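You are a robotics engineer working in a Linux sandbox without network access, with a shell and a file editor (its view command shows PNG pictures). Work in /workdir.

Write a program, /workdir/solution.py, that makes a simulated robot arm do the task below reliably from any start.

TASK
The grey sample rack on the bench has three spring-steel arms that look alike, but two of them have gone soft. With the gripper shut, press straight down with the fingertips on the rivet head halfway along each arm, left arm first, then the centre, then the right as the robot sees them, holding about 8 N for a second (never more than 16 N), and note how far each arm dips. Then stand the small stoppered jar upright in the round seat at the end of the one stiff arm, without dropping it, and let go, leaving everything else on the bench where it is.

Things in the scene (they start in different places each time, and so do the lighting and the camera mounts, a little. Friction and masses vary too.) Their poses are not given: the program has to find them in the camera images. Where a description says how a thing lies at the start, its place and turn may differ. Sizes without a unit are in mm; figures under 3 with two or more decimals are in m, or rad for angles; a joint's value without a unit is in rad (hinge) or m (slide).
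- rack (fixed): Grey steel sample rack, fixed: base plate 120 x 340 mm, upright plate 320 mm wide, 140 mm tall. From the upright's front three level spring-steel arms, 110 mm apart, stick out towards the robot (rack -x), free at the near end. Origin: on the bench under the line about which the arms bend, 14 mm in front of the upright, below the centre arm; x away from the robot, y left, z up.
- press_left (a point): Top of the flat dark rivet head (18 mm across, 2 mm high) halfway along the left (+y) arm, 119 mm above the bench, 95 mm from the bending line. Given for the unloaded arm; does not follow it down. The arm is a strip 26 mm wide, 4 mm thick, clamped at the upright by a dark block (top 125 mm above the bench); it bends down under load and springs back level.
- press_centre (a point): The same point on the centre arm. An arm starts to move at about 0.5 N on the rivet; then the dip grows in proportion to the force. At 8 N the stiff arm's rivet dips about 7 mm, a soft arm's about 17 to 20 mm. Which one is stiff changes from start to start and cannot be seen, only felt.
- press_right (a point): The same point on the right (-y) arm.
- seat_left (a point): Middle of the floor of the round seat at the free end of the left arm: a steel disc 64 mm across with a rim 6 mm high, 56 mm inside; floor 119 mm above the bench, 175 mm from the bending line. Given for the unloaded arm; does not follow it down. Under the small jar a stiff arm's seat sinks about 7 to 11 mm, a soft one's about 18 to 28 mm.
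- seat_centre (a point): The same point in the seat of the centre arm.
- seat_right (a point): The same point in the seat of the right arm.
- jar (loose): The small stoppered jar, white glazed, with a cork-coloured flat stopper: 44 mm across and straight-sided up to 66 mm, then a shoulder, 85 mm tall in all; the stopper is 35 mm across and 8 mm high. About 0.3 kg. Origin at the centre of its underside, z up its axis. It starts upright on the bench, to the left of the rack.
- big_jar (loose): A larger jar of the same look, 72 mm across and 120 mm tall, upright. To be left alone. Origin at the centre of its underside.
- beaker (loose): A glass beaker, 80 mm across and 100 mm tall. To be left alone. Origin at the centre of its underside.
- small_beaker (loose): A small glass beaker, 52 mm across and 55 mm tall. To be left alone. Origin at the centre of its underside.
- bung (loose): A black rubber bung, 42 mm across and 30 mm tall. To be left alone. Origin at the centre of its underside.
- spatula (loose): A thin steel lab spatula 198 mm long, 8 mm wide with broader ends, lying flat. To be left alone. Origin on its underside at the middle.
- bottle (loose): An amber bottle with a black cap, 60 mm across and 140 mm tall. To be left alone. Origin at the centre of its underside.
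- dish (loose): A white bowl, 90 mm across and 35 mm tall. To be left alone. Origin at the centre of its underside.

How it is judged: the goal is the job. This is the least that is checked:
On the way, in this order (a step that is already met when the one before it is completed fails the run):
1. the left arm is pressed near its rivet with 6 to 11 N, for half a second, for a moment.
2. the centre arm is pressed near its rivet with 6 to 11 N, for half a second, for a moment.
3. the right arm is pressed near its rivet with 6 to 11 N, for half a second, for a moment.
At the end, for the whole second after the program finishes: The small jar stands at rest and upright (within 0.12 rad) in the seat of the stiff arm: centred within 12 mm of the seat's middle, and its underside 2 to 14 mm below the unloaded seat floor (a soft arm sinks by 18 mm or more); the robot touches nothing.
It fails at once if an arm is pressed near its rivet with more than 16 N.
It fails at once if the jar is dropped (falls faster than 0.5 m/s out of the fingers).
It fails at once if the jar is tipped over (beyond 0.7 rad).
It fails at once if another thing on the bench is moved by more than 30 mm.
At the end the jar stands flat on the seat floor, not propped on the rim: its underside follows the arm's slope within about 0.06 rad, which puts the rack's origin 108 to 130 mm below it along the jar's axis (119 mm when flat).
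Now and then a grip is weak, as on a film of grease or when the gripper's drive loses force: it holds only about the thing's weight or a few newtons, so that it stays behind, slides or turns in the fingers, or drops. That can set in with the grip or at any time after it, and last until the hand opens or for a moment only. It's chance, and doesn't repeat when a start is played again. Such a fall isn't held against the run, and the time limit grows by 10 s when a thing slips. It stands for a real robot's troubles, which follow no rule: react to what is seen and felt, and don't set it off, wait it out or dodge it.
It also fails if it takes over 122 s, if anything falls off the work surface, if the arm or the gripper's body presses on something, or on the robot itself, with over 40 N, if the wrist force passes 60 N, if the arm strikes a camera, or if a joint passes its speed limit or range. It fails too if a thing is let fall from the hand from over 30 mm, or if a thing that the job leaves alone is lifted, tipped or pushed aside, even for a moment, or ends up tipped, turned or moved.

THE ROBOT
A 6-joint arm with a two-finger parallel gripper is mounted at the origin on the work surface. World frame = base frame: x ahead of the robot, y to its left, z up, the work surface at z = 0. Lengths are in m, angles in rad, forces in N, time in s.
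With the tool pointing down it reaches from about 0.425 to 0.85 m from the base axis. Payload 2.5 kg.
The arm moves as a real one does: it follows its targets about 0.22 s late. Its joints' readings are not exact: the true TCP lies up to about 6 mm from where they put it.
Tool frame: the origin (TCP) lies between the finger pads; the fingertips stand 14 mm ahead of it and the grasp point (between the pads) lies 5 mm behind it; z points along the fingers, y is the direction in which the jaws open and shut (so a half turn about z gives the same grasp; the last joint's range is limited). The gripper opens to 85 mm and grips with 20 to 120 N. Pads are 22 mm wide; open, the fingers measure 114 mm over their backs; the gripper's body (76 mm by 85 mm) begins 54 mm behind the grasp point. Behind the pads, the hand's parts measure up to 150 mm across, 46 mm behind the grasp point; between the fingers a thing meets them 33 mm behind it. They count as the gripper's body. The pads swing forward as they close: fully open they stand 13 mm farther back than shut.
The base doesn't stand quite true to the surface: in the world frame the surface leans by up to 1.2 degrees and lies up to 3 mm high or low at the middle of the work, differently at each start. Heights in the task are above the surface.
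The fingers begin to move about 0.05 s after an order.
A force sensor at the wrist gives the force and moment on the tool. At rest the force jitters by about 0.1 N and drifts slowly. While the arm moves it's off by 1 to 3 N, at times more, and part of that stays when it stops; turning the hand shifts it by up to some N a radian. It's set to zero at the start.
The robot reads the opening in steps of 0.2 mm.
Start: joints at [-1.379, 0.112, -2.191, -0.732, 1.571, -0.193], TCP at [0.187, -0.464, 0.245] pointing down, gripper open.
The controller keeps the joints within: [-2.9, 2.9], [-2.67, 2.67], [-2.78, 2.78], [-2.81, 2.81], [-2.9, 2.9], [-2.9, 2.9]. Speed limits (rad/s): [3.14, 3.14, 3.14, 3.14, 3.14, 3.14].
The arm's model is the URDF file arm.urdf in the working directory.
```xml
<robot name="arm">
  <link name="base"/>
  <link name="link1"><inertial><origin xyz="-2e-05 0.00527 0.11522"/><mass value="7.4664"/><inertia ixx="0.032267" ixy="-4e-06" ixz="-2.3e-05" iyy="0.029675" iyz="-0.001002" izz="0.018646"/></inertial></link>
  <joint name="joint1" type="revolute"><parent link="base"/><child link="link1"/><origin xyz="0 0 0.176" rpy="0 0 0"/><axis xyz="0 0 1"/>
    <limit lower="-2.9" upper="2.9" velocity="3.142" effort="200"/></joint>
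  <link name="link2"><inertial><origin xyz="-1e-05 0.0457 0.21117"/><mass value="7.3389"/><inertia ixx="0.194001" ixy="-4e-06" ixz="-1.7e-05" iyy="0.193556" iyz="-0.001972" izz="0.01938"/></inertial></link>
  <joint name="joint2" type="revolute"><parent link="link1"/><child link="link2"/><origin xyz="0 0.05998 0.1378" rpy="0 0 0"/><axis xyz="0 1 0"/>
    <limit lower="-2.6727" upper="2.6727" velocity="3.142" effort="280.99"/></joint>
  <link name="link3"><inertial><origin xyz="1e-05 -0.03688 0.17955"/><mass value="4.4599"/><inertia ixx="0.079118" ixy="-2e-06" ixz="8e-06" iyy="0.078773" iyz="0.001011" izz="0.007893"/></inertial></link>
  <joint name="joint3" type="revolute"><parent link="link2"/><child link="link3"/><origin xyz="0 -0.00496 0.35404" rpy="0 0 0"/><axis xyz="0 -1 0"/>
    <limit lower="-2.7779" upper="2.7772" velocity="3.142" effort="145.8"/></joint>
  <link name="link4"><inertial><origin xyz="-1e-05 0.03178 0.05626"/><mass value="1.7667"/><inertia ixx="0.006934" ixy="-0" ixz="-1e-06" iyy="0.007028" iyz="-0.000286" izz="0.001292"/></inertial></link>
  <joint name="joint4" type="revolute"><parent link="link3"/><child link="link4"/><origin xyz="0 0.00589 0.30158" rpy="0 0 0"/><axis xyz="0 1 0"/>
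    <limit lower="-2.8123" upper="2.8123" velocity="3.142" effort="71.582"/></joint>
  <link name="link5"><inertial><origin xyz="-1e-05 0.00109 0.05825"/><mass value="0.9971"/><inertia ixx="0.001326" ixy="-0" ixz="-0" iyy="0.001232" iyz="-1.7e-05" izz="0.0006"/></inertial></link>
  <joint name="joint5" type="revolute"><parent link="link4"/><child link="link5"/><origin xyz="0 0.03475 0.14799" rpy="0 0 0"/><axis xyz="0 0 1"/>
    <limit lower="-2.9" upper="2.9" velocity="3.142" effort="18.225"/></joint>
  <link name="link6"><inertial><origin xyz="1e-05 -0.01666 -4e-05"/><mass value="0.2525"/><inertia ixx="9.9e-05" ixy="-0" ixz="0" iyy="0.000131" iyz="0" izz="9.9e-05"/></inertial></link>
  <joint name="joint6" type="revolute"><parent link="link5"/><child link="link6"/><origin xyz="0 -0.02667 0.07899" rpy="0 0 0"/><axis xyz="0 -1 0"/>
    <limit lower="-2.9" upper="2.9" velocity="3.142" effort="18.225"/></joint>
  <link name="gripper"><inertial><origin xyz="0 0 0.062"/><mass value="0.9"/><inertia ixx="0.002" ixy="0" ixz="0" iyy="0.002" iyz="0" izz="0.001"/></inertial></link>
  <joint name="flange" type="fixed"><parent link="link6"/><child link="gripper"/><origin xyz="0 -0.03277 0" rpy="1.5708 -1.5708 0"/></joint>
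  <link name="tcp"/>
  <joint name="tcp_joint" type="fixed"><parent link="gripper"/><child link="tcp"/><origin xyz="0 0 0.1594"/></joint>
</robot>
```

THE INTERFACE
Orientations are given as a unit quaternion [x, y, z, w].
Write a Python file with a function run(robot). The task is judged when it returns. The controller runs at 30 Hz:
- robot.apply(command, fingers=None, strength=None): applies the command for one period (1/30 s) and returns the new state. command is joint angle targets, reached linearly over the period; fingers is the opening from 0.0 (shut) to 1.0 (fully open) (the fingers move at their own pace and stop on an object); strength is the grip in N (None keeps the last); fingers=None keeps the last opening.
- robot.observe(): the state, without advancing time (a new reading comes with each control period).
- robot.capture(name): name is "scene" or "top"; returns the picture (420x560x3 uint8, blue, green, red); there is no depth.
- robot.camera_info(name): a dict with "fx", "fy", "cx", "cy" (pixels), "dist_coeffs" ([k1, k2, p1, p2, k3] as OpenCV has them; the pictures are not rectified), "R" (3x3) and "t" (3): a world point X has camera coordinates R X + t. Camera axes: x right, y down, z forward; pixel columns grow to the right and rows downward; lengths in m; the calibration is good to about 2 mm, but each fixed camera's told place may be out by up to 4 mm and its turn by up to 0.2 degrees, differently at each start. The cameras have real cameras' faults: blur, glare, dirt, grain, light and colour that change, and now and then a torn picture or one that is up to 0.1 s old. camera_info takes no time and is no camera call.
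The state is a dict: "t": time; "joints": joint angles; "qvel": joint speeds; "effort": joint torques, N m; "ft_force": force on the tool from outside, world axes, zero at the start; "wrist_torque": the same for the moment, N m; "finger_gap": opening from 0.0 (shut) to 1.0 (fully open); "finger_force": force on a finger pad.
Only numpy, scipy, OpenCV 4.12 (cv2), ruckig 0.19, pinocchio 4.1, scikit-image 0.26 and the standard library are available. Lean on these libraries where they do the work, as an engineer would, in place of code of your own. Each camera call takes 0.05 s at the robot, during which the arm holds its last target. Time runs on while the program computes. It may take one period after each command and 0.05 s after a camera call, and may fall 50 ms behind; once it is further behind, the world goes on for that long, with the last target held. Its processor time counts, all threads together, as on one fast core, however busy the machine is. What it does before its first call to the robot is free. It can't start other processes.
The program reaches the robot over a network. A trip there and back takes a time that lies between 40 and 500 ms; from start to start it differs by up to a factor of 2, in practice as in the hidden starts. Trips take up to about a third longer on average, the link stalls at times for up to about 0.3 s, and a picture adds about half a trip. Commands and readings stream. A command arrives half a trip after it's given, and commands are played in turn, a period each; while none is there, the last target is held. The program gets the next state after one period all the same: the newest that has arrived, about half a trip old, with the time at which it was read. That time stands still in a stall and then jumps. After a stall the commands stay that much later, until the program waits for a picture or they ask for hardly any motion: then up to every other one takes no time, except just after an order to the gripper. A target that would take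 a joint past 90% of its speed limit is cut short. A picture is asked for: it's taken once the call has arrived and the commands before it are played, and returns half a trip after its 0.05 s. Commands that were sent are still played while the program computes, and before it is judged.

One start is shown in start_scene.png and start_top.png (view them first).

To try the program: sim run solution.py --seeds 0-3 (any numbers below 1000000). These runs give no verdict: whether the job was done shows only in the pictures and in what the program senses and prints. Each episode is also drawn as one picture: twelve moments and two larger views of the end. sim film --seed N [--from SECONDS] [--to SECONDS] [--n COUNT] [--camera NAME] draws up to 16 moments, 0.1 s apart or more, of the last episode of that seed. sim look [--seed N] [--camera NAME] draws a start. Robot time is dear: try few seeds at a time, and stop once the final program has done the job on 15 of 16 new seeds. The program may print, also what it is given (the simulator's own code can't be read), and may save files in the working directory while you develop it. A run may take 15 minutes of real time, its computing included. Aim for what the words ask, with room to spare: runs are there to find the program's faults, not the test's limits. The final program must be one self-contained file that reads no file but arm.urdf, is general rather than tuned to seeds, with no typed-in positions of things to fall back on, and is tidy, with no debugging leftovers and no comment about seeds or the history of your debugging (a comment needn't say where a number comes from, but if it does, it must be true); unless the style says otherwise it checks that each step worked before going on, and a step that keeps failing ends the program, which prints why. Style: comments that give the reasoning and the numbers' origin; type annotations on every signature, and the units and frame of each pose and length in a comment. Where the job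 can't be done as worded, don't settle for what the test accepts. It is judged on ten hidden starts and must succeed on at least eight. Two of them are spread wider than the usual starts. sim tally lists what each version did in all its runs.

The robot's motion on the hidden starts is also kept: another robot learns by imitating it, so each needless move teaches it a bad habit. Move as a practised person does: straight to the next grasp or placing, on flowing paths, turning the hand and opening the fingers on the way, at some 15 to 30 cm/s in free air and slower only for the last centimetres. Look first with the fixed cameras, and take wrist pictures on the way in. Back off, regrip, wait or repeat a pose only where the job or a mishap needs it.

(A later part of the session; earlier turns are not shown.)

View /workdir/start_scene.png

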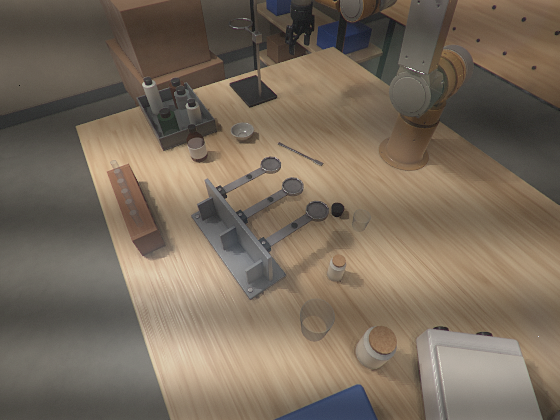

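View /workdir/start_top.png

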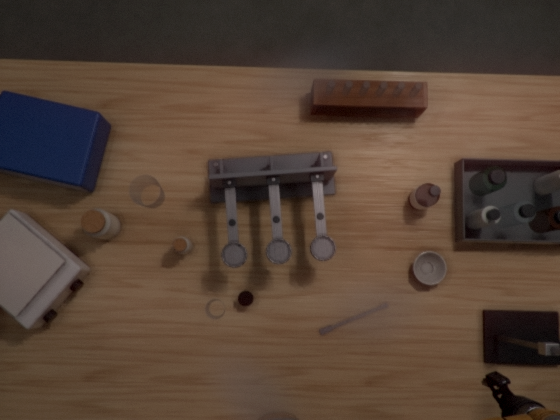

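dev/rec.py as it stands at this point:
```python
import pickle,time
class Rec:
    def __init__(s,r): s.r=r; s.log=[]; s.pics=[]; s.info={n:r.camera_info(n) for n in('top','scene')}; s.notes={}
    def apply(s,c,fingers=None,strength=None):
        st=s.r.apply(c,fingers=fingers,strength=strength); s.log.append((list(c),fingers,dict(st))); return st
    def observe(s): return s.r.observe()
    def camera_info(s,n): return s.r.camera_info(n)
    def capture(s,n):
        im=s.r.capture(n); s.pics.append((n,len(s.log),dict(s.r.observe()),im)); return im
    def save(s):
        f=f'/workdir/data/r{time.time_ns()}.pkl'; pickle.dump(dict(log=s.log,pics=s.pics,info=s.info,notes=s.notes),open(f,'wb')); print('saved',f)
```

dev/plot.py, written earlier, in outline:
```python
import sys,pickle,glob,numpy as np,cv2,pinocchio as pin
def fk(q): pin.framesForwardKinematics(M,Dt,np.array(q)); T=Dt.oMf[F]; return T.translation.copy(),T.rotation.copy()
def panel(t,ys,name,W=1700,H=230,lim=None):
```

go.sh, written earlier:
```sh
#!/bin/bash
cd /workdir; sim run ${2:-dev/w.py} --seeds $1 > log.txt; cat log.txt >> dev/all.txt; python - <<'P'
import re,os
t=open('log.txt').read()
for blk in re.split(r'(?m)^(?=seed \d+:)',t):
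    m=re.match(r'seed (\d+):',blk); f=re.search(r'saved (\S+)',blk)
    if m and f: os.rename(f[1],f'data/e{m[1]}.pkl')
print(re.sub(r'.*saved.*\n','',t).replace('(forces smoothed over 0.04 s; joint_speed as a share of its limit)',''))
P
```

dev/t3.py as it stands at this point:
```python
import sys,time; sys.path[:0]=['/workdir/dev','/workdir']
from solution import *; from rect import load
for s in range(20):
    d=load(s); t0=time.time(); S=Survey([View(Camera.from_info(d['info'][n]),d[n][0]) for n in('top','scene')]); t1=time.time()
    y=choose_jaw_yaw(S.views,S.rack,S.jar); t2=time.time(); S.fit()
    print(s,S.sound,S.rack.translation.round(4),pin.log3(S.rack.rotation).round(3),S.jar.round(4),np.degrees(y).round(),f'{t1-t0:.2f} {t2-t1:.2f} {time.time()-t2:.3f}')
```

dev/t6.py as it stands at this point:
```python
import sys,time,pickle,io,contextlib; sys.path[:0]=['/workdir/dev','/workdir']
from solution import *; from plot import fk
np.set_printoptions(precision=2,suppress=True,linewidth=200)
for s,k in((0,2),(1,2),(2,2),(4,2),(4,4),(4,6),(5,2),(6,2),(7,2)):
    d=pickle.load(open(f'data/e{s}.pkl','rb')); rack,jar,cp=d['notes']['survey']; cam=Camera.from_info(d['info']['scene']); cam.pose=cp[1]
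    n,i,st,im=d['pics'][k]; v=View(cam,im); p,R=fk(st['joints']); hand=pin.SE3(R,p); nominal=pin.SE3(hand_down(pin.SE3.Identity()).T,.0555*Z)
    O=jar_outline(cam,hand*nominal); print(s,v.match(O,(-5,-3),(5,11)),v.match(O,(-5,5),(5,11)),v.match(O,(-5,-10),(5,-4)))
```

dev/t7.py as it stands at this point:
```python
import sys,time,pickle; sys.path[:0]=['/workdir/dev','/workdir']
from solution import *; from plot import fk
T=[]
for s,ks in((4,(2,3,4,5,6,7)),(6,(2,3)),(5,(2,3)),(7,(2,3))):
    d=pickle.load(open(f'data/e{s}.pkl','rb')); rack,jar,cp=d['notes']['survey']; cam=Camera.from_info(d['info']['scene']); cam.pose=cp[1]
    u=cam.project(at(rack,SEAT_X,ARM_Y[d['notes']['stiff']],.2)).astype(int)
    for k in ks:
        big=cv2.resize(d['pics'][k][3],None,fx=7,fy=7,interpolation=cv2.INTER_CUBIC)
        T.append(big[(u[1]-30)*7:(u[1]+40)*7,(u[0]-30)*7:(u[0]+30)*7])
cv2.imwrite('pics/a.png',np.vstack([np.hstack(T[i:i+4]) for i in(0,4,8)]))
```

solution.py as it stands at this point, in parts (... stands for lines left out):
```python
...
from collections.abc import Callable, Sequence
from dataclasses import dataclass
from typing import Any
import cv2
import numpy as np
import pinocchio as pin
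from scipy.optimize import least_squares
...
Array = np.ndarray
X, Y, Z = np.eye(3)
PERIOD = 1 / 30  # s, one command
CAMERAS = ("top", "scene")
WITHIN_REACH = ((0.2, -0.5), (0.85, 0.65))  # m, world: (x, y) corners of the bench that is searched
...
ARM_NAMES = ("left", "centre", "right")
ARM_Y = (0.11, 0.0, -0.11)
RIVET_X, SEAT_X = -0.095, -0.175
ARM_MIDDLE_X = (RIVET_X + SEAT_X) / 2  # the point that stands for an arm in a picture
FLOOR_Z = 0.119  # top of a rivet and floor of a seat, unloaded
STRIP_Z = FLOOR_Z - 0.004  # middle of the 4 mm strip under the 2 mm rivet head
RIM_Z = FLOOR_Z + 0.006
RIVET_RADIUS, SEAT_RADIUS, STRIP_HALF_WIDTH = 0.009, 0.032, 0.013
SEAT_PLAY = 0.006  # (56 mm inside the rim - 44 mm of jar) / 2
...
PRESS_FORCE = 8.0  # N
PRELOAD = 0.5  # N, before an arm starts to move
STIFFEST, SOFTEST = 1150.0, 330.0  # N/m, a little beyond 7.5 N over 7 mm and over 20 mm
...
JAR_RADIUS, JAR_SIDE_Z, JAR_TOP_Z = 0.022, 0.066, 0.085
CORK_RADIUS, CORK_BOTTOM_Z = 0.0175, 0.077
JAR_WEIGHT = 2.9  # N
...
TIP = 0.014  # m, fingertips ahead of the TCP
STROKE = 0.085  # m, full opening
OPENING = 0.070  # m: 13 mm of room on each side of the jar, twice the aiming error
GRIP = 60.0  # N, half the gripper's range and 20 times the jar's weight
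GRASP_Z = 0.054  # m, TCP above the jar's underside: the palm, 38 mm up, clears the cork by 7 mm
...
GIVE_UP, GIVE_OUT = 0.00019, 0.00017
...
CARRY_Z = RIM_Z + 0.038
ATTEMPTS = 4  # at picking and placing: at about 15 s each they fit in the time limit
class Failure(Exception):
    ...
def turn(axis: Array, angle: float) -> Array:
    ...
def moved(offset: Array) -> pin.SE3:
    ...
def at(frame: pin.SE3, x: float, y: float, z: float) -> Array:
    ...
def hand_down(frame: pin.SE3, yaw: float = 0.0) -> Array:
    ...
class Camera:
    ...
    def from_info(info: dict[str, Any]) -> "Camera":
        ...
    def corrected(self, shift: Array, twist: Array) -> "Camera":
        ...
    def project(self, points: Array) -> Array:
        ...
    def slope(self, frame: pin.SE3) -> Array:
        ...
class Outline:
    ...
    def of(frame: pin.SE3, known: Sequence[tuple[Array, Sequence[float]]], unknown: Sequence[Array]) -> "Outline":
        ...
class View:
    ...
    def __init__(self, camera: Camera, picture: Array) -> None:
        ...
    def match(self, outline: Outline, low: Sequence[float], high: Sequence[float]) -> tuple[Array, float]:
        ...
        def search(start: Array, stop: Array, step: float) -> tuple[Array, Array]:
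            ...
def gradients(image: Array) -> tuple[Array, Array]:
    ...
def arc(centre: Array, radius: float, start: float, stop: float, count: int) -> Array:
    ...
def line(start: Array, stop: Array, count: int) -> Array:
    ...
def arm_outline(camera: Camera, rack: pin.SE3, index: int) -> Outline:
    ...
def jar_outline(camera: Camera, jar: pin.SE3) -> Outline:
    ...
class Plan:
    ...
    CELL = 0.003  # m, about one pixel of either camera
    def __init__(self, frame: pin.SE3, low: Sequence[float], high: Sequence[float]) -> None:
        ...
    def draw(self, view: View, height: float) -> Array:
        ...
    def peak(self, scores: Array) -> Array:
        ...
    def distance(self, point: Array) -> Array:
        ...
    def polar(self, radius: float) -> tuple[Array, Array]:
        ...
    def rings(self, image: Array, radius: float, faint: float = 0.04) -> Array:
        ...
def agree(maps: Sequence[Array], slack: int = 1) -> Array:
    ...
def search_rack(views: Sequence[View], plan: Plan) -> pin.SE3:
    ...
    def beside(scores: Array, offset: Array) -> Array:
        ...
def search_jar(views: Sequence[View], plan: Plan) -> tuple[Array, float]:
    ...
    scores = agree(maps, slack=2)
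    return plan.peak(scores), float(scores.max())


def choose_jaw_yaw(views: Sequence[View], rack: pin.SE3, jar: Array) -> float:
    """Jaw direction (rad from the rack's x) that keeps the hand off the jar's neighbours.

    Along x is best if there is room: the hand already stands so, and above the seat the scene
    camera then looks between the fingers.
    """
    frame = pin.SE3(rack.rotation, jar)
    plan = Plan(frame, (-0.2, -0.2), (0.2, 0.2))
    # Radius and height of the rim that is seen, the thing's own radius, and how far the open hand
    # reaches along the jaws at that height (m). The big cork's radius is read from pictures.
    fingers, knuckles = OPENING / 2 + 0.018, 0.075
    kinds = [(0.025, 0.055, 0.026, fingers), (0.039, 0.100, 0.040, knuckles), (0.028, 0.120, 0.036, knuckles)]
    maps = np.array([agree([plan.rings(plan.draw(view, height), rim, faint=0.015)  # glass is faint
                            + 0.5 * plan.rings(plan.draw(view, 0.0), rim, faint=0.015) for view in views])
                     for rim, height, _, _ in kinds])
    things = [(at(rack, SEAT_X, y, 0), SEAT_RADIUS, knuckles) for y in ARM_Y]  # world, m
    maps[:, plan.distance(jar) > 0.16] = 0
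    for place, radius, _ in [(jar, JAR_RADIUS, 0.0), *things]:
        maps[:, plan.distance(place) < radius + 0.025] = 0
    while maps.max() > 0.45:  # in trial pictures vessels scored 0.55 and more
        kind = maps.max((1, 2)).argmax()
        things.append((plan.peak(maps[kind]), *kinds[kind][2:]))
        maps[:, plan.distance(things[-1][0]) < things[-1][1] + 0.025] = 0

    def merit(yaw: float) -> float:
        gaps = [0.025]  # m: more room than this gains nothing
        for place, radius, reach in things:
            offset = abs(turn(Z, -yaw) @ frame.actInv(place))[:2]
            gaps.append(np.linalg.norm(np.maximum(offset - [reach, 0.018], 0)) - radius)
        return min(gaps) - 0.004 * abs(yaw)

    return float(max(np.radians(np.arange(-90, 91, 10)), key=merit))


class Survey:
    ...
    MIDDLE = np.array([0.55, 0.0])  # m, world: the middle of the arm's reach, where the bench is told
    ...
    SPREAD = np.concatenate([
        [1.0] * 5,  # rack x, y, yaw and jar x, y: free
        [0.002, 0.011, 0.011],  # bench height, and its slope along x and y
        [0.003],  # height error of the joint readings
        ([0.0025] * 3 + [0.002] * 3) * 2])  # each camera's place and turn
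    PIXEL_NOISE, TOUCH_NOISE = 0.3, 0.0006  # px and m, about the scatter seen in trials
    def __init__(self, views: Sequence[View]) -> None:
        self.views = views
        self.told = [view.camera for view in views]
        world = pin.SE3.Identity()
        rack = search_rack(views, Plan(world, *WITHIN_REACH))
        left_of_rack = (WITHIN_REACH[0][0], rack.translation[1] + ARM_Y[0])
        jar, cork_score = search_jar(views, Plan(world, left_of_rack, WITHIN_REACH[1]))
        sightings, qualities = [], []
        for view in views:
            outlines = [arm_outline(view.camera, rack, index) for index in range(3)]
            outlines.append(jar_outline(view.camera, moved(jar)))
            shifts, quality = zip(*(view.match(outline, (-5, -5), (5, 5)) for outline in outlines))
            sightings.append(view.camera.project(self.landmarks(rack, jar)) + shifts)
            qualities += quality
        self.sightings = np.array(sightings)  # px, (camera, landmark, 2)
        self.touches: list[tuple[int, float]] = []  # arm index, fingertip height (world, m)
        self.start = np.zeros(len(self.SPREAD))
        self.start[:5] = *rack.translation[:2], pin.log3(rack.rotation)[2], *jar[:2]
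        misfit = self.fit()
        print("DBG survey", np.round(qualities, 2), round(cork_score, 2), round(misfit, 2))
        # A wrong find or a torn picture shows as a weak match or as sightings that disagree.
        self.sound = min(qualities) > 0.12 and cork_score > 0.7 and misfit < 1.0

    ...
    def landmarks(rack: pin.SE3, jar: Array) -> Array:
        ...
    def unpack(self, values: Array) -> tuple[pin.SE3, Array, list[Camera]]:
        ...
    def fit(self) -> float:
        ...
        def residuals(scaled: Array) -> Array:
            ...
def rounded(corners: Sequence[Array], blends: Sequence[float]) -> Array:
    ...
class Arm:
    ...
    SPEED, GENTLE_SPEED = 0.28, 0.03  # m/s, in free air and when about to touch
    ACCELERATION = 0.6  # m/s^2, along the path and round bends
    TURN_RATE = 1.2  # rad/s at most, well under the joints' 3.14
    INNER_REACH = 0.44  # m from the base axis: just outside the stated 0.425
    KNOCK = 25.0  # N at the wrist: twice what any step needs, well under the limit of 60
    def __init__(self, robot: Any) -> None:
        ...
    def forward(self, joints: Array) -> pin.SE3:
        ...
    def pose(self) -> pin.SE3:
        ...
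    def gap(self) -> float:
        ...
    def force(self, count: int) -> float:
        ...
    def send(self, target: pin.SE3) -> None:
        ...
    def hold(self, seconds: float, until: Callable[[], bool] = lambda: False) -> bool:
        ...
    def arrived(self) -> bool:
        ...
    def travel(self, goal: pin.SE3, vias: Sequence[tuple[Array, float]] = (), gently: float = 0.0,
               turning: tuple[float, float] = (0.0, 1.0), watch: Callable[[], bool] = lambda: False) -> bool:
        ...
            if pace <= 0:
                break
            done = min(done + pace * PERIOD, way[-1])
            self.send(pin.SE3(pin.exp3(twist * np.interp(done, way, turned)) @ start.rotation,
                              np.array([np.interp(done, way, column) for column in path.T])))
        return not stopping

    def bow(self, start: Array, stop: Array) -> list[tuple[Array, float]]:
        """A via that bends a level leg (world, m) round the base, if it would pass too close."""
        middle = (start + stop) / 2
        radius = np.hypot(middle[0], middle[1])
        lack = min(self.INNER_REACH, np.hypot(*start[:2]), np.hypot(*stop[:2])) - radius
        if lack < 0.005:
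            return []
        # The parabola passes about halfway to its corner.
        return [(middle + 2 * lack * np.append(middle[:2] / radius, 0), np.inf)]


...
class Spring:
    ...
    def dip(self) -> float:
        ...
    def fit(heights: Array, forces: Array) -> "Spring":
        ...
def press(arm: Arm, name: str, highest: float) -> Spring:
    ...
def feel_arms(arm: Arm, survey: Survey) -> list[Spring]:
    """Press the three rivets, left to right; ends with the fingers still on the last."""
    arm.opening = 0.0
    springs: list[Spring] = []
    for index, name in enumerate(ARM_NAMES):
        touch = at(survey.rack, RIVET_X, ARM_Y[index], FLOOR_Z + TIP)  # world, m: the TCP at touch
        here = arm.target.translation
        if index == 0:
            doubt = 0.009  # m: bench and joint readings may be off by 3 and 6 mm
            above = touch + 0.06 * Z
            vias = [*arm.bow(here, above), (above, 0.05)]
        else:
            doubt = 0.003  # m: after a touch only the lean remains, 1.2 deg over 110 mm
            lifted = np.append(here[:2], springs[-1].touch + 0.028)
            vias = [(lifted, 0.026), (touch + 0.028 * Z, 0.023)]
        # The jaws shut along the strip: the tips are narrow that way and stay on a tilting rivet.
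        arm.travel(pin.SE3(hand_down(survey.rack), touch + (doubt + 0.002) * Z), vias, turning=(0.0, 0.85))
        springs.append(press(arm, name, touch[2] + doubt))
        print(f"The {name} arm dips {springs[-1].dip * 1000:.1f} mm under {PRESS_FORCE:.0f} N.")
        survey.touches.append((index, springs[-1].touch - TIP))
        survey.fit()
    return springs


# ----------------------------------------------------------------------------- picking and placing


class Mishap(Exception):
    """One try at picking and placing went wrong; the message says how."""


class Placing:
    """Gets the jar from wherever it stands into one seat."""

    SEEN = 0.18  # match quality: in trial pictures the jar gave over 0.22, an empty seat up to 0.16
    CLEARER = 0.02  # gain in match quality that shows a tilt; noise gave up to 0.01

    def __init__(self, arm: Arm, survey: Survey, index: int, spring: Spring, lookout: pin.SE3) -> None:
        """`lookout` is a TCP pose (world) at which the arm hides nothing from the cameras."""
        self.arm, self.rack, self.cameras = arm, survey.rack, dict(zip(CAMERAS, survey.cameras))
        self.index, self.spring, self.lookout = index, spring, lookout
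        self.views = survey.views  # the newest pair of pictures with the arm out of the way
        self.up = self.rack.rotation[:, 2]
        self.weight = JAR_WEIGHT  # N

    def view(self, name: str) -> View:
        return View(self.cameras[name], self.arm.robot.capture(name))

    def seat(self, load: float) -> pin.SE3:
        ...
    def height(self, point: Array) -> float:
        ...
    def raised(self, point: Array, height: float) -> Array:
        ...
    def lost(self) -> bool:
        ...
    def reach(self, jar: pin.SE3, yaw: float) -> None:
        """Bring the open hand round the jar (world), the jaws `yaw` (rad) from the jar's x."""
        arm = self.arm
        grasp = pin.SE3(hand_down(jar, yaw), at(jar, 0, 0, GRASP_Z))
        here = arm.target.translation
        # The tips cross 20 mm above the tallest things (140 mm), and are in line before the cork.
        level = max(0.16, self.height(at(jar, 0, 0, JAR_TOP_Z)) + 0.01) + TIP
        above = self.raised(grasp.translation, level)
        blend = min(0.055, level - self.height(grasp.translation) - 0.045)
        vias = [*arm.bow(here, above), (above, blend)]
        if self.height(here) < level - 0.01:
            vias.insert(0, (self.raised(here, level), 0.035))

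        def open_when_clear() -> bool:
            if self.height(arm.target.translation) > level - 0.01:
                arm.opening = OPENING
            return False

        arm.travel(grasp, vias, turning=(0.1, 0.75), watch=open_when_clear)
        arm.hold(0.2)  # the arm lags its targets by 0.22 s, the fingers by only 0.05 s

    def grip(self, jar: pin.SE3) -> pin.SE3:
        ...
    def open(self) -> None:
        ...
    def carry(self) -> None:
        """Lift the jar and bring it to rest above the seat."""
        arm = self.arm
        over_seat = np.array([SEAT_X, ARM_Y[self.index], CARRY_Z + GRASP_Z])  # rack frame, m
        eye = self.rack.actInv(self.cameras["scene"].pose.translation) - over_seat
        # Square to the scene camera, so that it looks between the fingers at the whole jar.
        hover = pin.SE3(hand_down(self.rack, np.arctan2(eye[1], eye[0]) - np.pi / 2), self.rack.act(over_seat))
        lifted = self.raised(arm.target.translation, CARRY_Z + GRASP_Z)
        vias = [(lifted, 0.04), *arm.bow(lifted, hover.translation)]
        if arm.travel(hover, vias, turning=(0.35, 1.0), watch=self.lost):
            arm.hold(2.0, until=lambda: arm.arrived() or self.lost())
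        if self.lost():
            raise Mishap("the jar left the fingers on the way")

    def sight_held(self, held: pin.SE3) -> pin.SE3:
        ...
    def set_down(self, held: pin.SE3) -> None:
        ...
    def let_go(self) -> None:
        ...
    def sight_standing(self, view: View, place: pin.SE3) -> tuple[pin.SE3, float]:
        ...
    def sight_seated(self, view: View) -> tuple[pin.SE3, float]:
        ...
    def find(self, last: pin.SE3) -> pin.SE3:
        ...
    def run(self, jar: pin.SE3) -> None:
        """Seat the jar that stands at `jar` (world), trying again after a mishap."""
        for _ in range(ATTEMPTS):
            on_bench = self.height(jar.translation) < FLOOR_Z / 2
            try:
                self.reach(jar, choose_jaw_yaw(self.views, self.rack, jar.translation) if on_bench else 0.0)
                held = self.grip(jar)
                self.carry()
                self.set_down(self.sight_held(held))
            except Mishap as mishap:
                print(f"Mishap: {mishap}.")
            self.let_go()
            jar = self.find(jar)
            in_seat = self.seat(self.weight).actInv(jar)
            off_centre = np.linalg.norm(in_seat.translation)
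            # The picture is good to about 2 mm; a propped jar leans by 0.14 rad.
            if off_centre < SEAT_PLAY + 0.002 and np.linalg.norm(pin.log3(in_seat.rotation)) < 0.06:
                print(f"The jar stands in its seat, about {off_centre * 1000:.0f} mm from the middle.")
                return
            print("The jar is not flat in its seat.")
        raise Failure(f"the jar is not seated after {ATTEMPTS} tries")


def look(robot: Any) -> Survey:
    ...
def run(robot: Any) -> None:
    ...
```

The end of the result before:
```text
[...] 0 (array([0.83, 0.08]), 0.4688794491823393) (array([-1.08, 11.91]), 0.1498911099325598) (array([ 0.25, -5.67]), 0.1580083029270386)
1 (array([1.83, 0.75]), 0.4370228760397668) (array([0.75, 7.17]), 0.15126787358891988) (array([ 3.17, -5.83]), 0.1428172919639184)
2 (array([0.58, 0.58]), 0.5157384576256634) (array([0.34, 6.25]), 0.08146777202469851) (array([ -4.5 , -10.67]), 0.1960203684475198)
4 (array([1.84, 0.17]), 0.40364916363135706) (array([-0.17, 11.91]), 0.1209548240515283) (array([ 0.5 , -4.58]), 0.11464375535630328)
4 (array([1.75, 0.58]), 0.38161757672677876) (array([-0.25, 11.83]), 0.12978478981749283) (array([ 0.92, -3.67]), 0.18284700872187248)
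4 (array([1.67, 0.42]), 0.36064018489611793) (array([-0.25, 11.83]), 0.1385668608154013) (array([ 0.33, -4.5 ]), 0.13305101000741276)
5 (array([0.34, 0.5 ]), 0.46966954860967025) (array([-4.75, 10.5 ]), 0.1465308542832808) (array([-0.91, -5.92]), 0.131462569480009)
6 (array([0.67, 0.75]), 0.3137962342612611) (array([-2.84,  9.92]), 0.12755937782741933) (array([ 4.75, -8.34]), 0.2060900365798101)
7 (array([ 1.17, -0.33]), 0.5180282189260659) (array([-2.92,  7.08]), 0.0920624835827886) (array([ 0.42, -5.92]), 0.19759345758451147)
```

```bash
cd /workdir; python - <<'E'
s=open('solution.py').read()
def rep(a,b):
    global s
    assert s.count(a)==1,a
    s=s.replace(a,b)
rep('''    def bow(self''','''    def handiest(self, goal: pin.SE3) -> pin.SE3:
        """`goal` (world, pointing down) or its half-turned twin: the lesser turn that the wrist allows."""
        (x0, y0, _), (x1, y1, _) = self.target.translation, goal.translation
        swing = np.arctan2(y1, x1) - np.arctan2(y0, x0)  # about what the first joint will turn by

        def cost(pose: pin.SE3) -> tuple[bool, float]:
            yaw = pin.log3(pose.rotation @ self.target.rotation.T)[2]
            return abs(self.joints[5] + swing - yaw) > self.model.upperPositionLimit[5] - 0.15, abs(yaw)

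        return min(goal, goal * pin.SE3(turn(Z, np.pi), np.zeros(3)), key=cost)

    def bow(self''')
rep("grasp = pin.SE3(hand_down(jar, yaw), at(jar, 0, 0, GRASP_Z))","grasp = arm.handiest(pin.SE3(hand_down(jar, yaw), at(jar, 0, 0, GRASP_Z)))")
rep('''        over_seat = np.array([SEAT_X, ARM_Y[self.index], CARRY_Z + GRASP_Z])  # rack frame, m
        eye = self.rack.actInv(self.cameras["scene"].pose.translation) - over_seat
        # Square to the scene camera, so that it looks between the fingers at the whole jar.
        hover = pin.SE3(hand_down(self.rack, np.arctan2(eye[1], eye[0]) - np.pi / 2), self.rack.act(over_seat))
''','''        over_seat = at(self.rack, SEAT_X, ARM_Y[self.index], CARRY_Z + GRASP_Z)
        hover = arm.handiest(pin.SE3(hand_down(self.rack, self.seat_yaw), over_seat))
''')
rep('''        self.weight = JAR_WEIGHT  # N
''','''        self.weight = JAR_WEIGHT  # N
        # rad from the rack's x: at the seat the jaws stand square to the scene camera, so that it
        # sees the jar between the fingers. Beyond -0.6 the wrist could run out of range.
        eye = self.seat(0.0).actInv(self.cameras["scene"].pose.translation)
        self.seat_yaw = max(np.arctan2(eye[1], eye[0]) - np.pi / 2, -0.6)
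''')
rep('''                self.reach(jar, choose_jaw_yaw(self.views, self.rack, jar.translation) if on_bench else 0.0)
''','''                self.reach(jar, yaw)
''')
rep('''FLOOR_Z / 2
''','''FLOOR_Z / 2
            yaw = choose_jaw_yaw(self.views, self.rack, jar.translation) if on_bench else self.seat_yaw
''')
rep('''    Along x is best if there is room: the hand already stands so, and above the seat the scene
    camera then looks between the fingers.''','''    Along x is best if there is room, as the hand stands so after pressing.''')
rep("SEEN = 0.18  # match quality: in trial pictures the jar gave over 0.22, an empty seat up to 0.16","SEEN = 0.28  # match quality: in trial pictures the jar gave 0.31 to 0.52, an empty seat less")
rep("CLEARER = 0.02  # gain in match quality that shows a tilt; noise gave up to 0.01","CLEARER = 0.05  # gain in match quality that shows a tilt")
open('solution.py','w').write(s)
E
dev/go.sh 4,6,8,16 || true
```

```text
seed 4: ran (29.33 s, 0.17 s of it while the program computed)
  peaks : {'wrist_N': 9.62, 'joint_speed': 0.28}
  printed:
    DBG survey [0.26 0.29 0.27 0.56 0.38 0.37 0.31 0.41] 1.55 0.3
    DBG press 8.18 [-3.5  1.5  8.4] 0.19 -6.3
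    The left arm dips 7.7 mm under 8 N.
    DBG press 8.0 [0.1 3.1 8.2] 0.23 -2.8
    The centre arm dips 17.0 mm under 8 N.
    DBG press 8.12 [ 4.3 -0.3  8.4] 0.27 -3.6
    The right arm dips 18.3 mm under 8 N.
    The left arm is the stiff one.
    DBG grip 41.9 64.4
    DBG held 0.45 [1.   0.08] [-2.8  0.3 -0.1] 0.6 [ 0.2  0.  55.8]
    DBG down 2.63 8.2 -0.08
    DBG standing 0.44 [-0.4  2. ]
    DBG propped [0.44  0.39  0.407 0.414 0.393 0.379 0.396 0.361 0.366]
    DBG standing 0.05 [-21.5   5. ]
    The jar stands in its seat, about 2 mm from the middle.
    AUDIT top: DBG standing 0.66 [1.  0.1]
seed 6: ran (29.07 s, 0.14 s of it while the program computed)
  peaks : {'wrist_N': 9.31, 'joint_speed': 0.29}
  printed:
    DBG survey [0.27 0.27 0.26 0.48 0.34 0.31 0.32 0.39] 1.37 0.38
    DBG press 7.86 [-1.3 -1.8  8. ] 0.09 -5.8
    The left arm dips 7.3 mm under 8 N.
    DBG press 8.14 [1.5 0.1 8.4] 0.17 -3.2
    The centre arm dips 16.8 mm under 8 N.
    DBG press 8.04 [2.  0.9 8.1] -0.02 -2.3
    The right arm dips 14.9 mm under 8 N.
    The left arm is the stiff one.
    DBG grip 41.9 65.0
    DBG held 0.38 [-0.58  0.41] [ 1.3  0.9 -0.5] 0.5 [ 0.5  0.  55.4]
    DBG down 3.2 9.6 0.84
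    DBG standing 0.44 [2.5 2.5]
    DBG propped [0.438 0.361 0.358]
    DBG standing 0.11 [-4.4 -4.1]
    The jar stands in its seat, about 4 mm from the middle.
    AUDIT top: DBG standing 0.58 [ 3.  -1.4]
seed 8: ran (29.9 s, 0.17 s of it while the program computed)
  peaks : {'wrist_N': 10.3, 'joint_speed': 0.3}
  printed:
    DBG survey [0.28 0.29 0.29 0.5  0.33 0.37 0.36 0.44] 1.72 0.16
    DBG press 8.39 [0.4 1.8 8.4] 0.08 -8.3
    The left arm dips 17.9 mm under 8 N.
    DBG press 7.84 [-3.6  3.   7.9] 0.09 -2.9
    The centre arm dips 7.4 mm under 8 N.
    DBG press 8.18 [0.3 2.5 8.2] -0.03 -3.3
    The right arm dips 15.7 mm under 8 N.
    The centre arm is the stiff one.
    DBG grip 42.1 62.3
    DBG held 0.52 [-0.08  0.83] [ 0.3  1.6 -1.2] 1.4 [ 1.   0.  55.6]
    DBG down 2.69 8.1 1.14
    DBG standing 0.5 [1.1 0.1]
    DBG propped [0.503 0.393 0.376 0.439 0.403 0.384]
    DBG standing 0.09 [  2.4 -18.8]
    The jar stands in its seat, about 1 mm from the middle.
    AUDIT top: DBG standing 0.66 [2.8 2.5]
seed 16: ran (28.24 s, 0.18 s of it while the program computed)
  peaks : {'wrist_N': 9.51, 'joint_speed': 0.3}
  printed:
    DBG survey [0.25 0.27 0.26 0.42 0.35 0.34 0.3  0.31] 1.16 0.21
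    DBG press 8.17 [-4.  -0.3  8.3] 0.06 -4.6
    The left arm dips 7.2 mm under 8 N.
    DBG press 8.05 [0.1 1.2 8.1] 0.07 -3.0
    The centre arm dips 17.2 mm under 8 N.
    DBG press 7.93 [-0.8  0.9  8.1] 0.18 -2.5
    The right arm dips 16.4 mm under 8 N.
    The left arm is the stiff one.
    DBG grip 41.9 62.2
    DBG held 0.23 [-0.08 -0.08] [ 0.2 -0.2  0.1] 0.0 [ 0.3  0.  55.8]
    DBG held 0.23 [-0.08 -0.08] [ 0.2 -0.   0.3] 0.0 [ 0.3  0.  55.8]
    DBG held 0.22 [ 0.   -0.08] [ 0.  -0.2  0.1] 0.0 [ 0.3  0.  55.8]
    DBG held 0.22 [ 0.   -0.08] [ 0.  -0.   0.3] 0.0 [ 0.3  0.  55.8]
    DBG held 0.22 [-0.16 -0.17] [ 0.5 -0.3  0.2] 0.1 [ 0.3  0.  55.8]
    DBG held 0.22 [-0.16 -0.17] [ 0.5 -0.   0.6] 0.0 [ 0.3  0.  55.8]
    The held jar is not clear in the pictures; going by where it was gripped.
    DBG down 3.09 9.2 0.94
    DBG standing 0.28 [0.8 0.8]
    DBG propped [0.283 0.207 0.207 0.18  0.168]
    DBG standing 0.04 [-15.6  11.4]
    The jar stands in its seat, about 1 mm from the middle.
    AUDIT top: DBG standing 0.59 [0.8 1.2]
seed 4 drawn, picture: /workdir/pics/film_34_4.png
seed 6 drawn, picture: /workdir/pics/film_34_6.png
seed 8 drawn, picture: /workdir/pics/film_34_8.png
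seed 16 drawn, picture: /workdir/pics/film_34_16.png
4 run
```

```bash
cd /workdir; python - <<'E'
s=open('solution.py').read()
def rep(a,b):
    global s
    assert s.count(a)==1,a
    s=s.replace(a,b)
rep('''    SEEN = 0.28  # match quality: in trial pictures the jar gave 0.31 to 0.52, an empty seat less
''','')
rep('''        self.weight = JAR_WEIGHT  # N
''','''        self.weight = JAR_WEIGHT  # N
        # Match quality that counts as seeing the jar. Haze and dim light lower all qualities, so it
        # goes by the first sighting; in trials later ones kept over 0.7 of that.
        self.seen = 0.6 * survey.jar_quality
''')
s=s.replace("self.SEEN","self.seen")
rep('''        self.touches: list''','''        self.jar_quality = qualities[-1]  # of the jar's match in the scene camera
        self.touches: list''')
open('solution.py','w').write(s)
E
cat > dev/prop.py <<'E'
import sys; sys.path[:0]=['/workdir/dev','/workdir']
from rec import Rec
import solution as S, numpy as np, pinocchio as pin
def run(robot):
    r=Rec(robot); orig=S.Placing.run
    def test(P,jar):
        for k,off in enumerate(([.009,0],[0,.009],[-.009,0],[0,-.009])):
            P.reach(jar,P.seat_yaw if k else 0.); held=P.grip(jar); P.carry(); held=P.sight_held(held)
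            print('INJECT',off); P.set_down(held*S.moved(-np.r_[off,0])); P.let_go(); jar=P.find(jar)
            e=P.seat(P.weight).actInv(jar); print('  found',(e.translation*1e3).round(1),pin.log3(e.rotation).round(2))
        orig(P,jar)
    S.Placing.run=test
    try: S.run(r)
    finally: S.Placing.run=orig; r.save()
E
dev/go.sh 9 dev/prop.py; cat > dev/tiles.py <<'E'
import sys,time,pickle; sys.path[:0]=['/workdir/dev','/workdir']
from solution import *; from plot import fk
T=[]
for s in map(int,sys.argv[1:]):
    d=pickle.load(open(f'data/e{s}.pkl','rb')); rack,jar,cp=d['notes']['survey']; cam=Camera.from_info(d['info']['scene']); cam.pose=cp[1]
    u=cam.project(at(rack,SEAT_X,ARM_Y[d['notes']['stiff']],.19)).astype(int)
    for n,i,st,im in d['pics'][2:]:
        if n=='scene': T.append(cv2.resize(im,None,fx=7,fy=7,interpolation=cv2.INTER_CUBIC)[(u[1]-28)*7:(u[1]+37)*7,(u[0]-24)*7:(u[0]+24)*7])
T+=[T[0]*0]*(-len(T)%5)
cv2.imwrite('pics/a.png',np.vstack([np.hstack(T[i:i+5]) for i in range(0,len(T),5)]))
E
python dev/tiles.py 9
```

View /workdir/pics/a.png

```text
seed 9: ran (29.93 s, 0.16 s of it while the program computed)
  peaks : {'wrist_N': 9.44, 'joint_speed': 0.48}
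  printed:
    DBG survey [0.26 0.27 0.27 0.46 0.37 0.36 0.34 0.47] 1.76 0.17
    DBG press 7.83 [-3.6 -1.1  7.6] -0.16 -9.5
    The left arm dips 7.3 mm under 8 N.
    DBG press 7.92 [-0.9  0.5  7.7] -0.27 -2.0
    The centre arm dips 15.8 mm under 8 N.
    DBG press 8.26 [ 2.8 -1.1  8. ] -0.22 -3.1
    The right arm dips 16.2 mm under 8 N.
    The left arm is the stiff one.
    DBG grip 41.9 62.7
    DBG held 0.48 [-0.42  1.17] [ 1.   2.3 -1.5] 2.7 [ 0.1  0.  55.6]
    INJECT [0.009, 0]
    DBG down 3.29 10.0 -3.42
    DBG down 3.29 10.0 0.44
    DBG standing 0.36 [-2.  -0.3]
    DBG propped [0.364 0.371 0.3   0.303 0.427 0.428]
    DBG standing 0.09 [  1.9 -29.8]
      found [ 6.4 -6.4  3. ] [-0.1 -0.1  0. ]
    DBG grip 41.9 65.5
    Stopped: the arm cannot reach [0.522 0.029 0.195].
seed 9 drawn, picture: /workdir/pics/film_35_9.png
1 run
```

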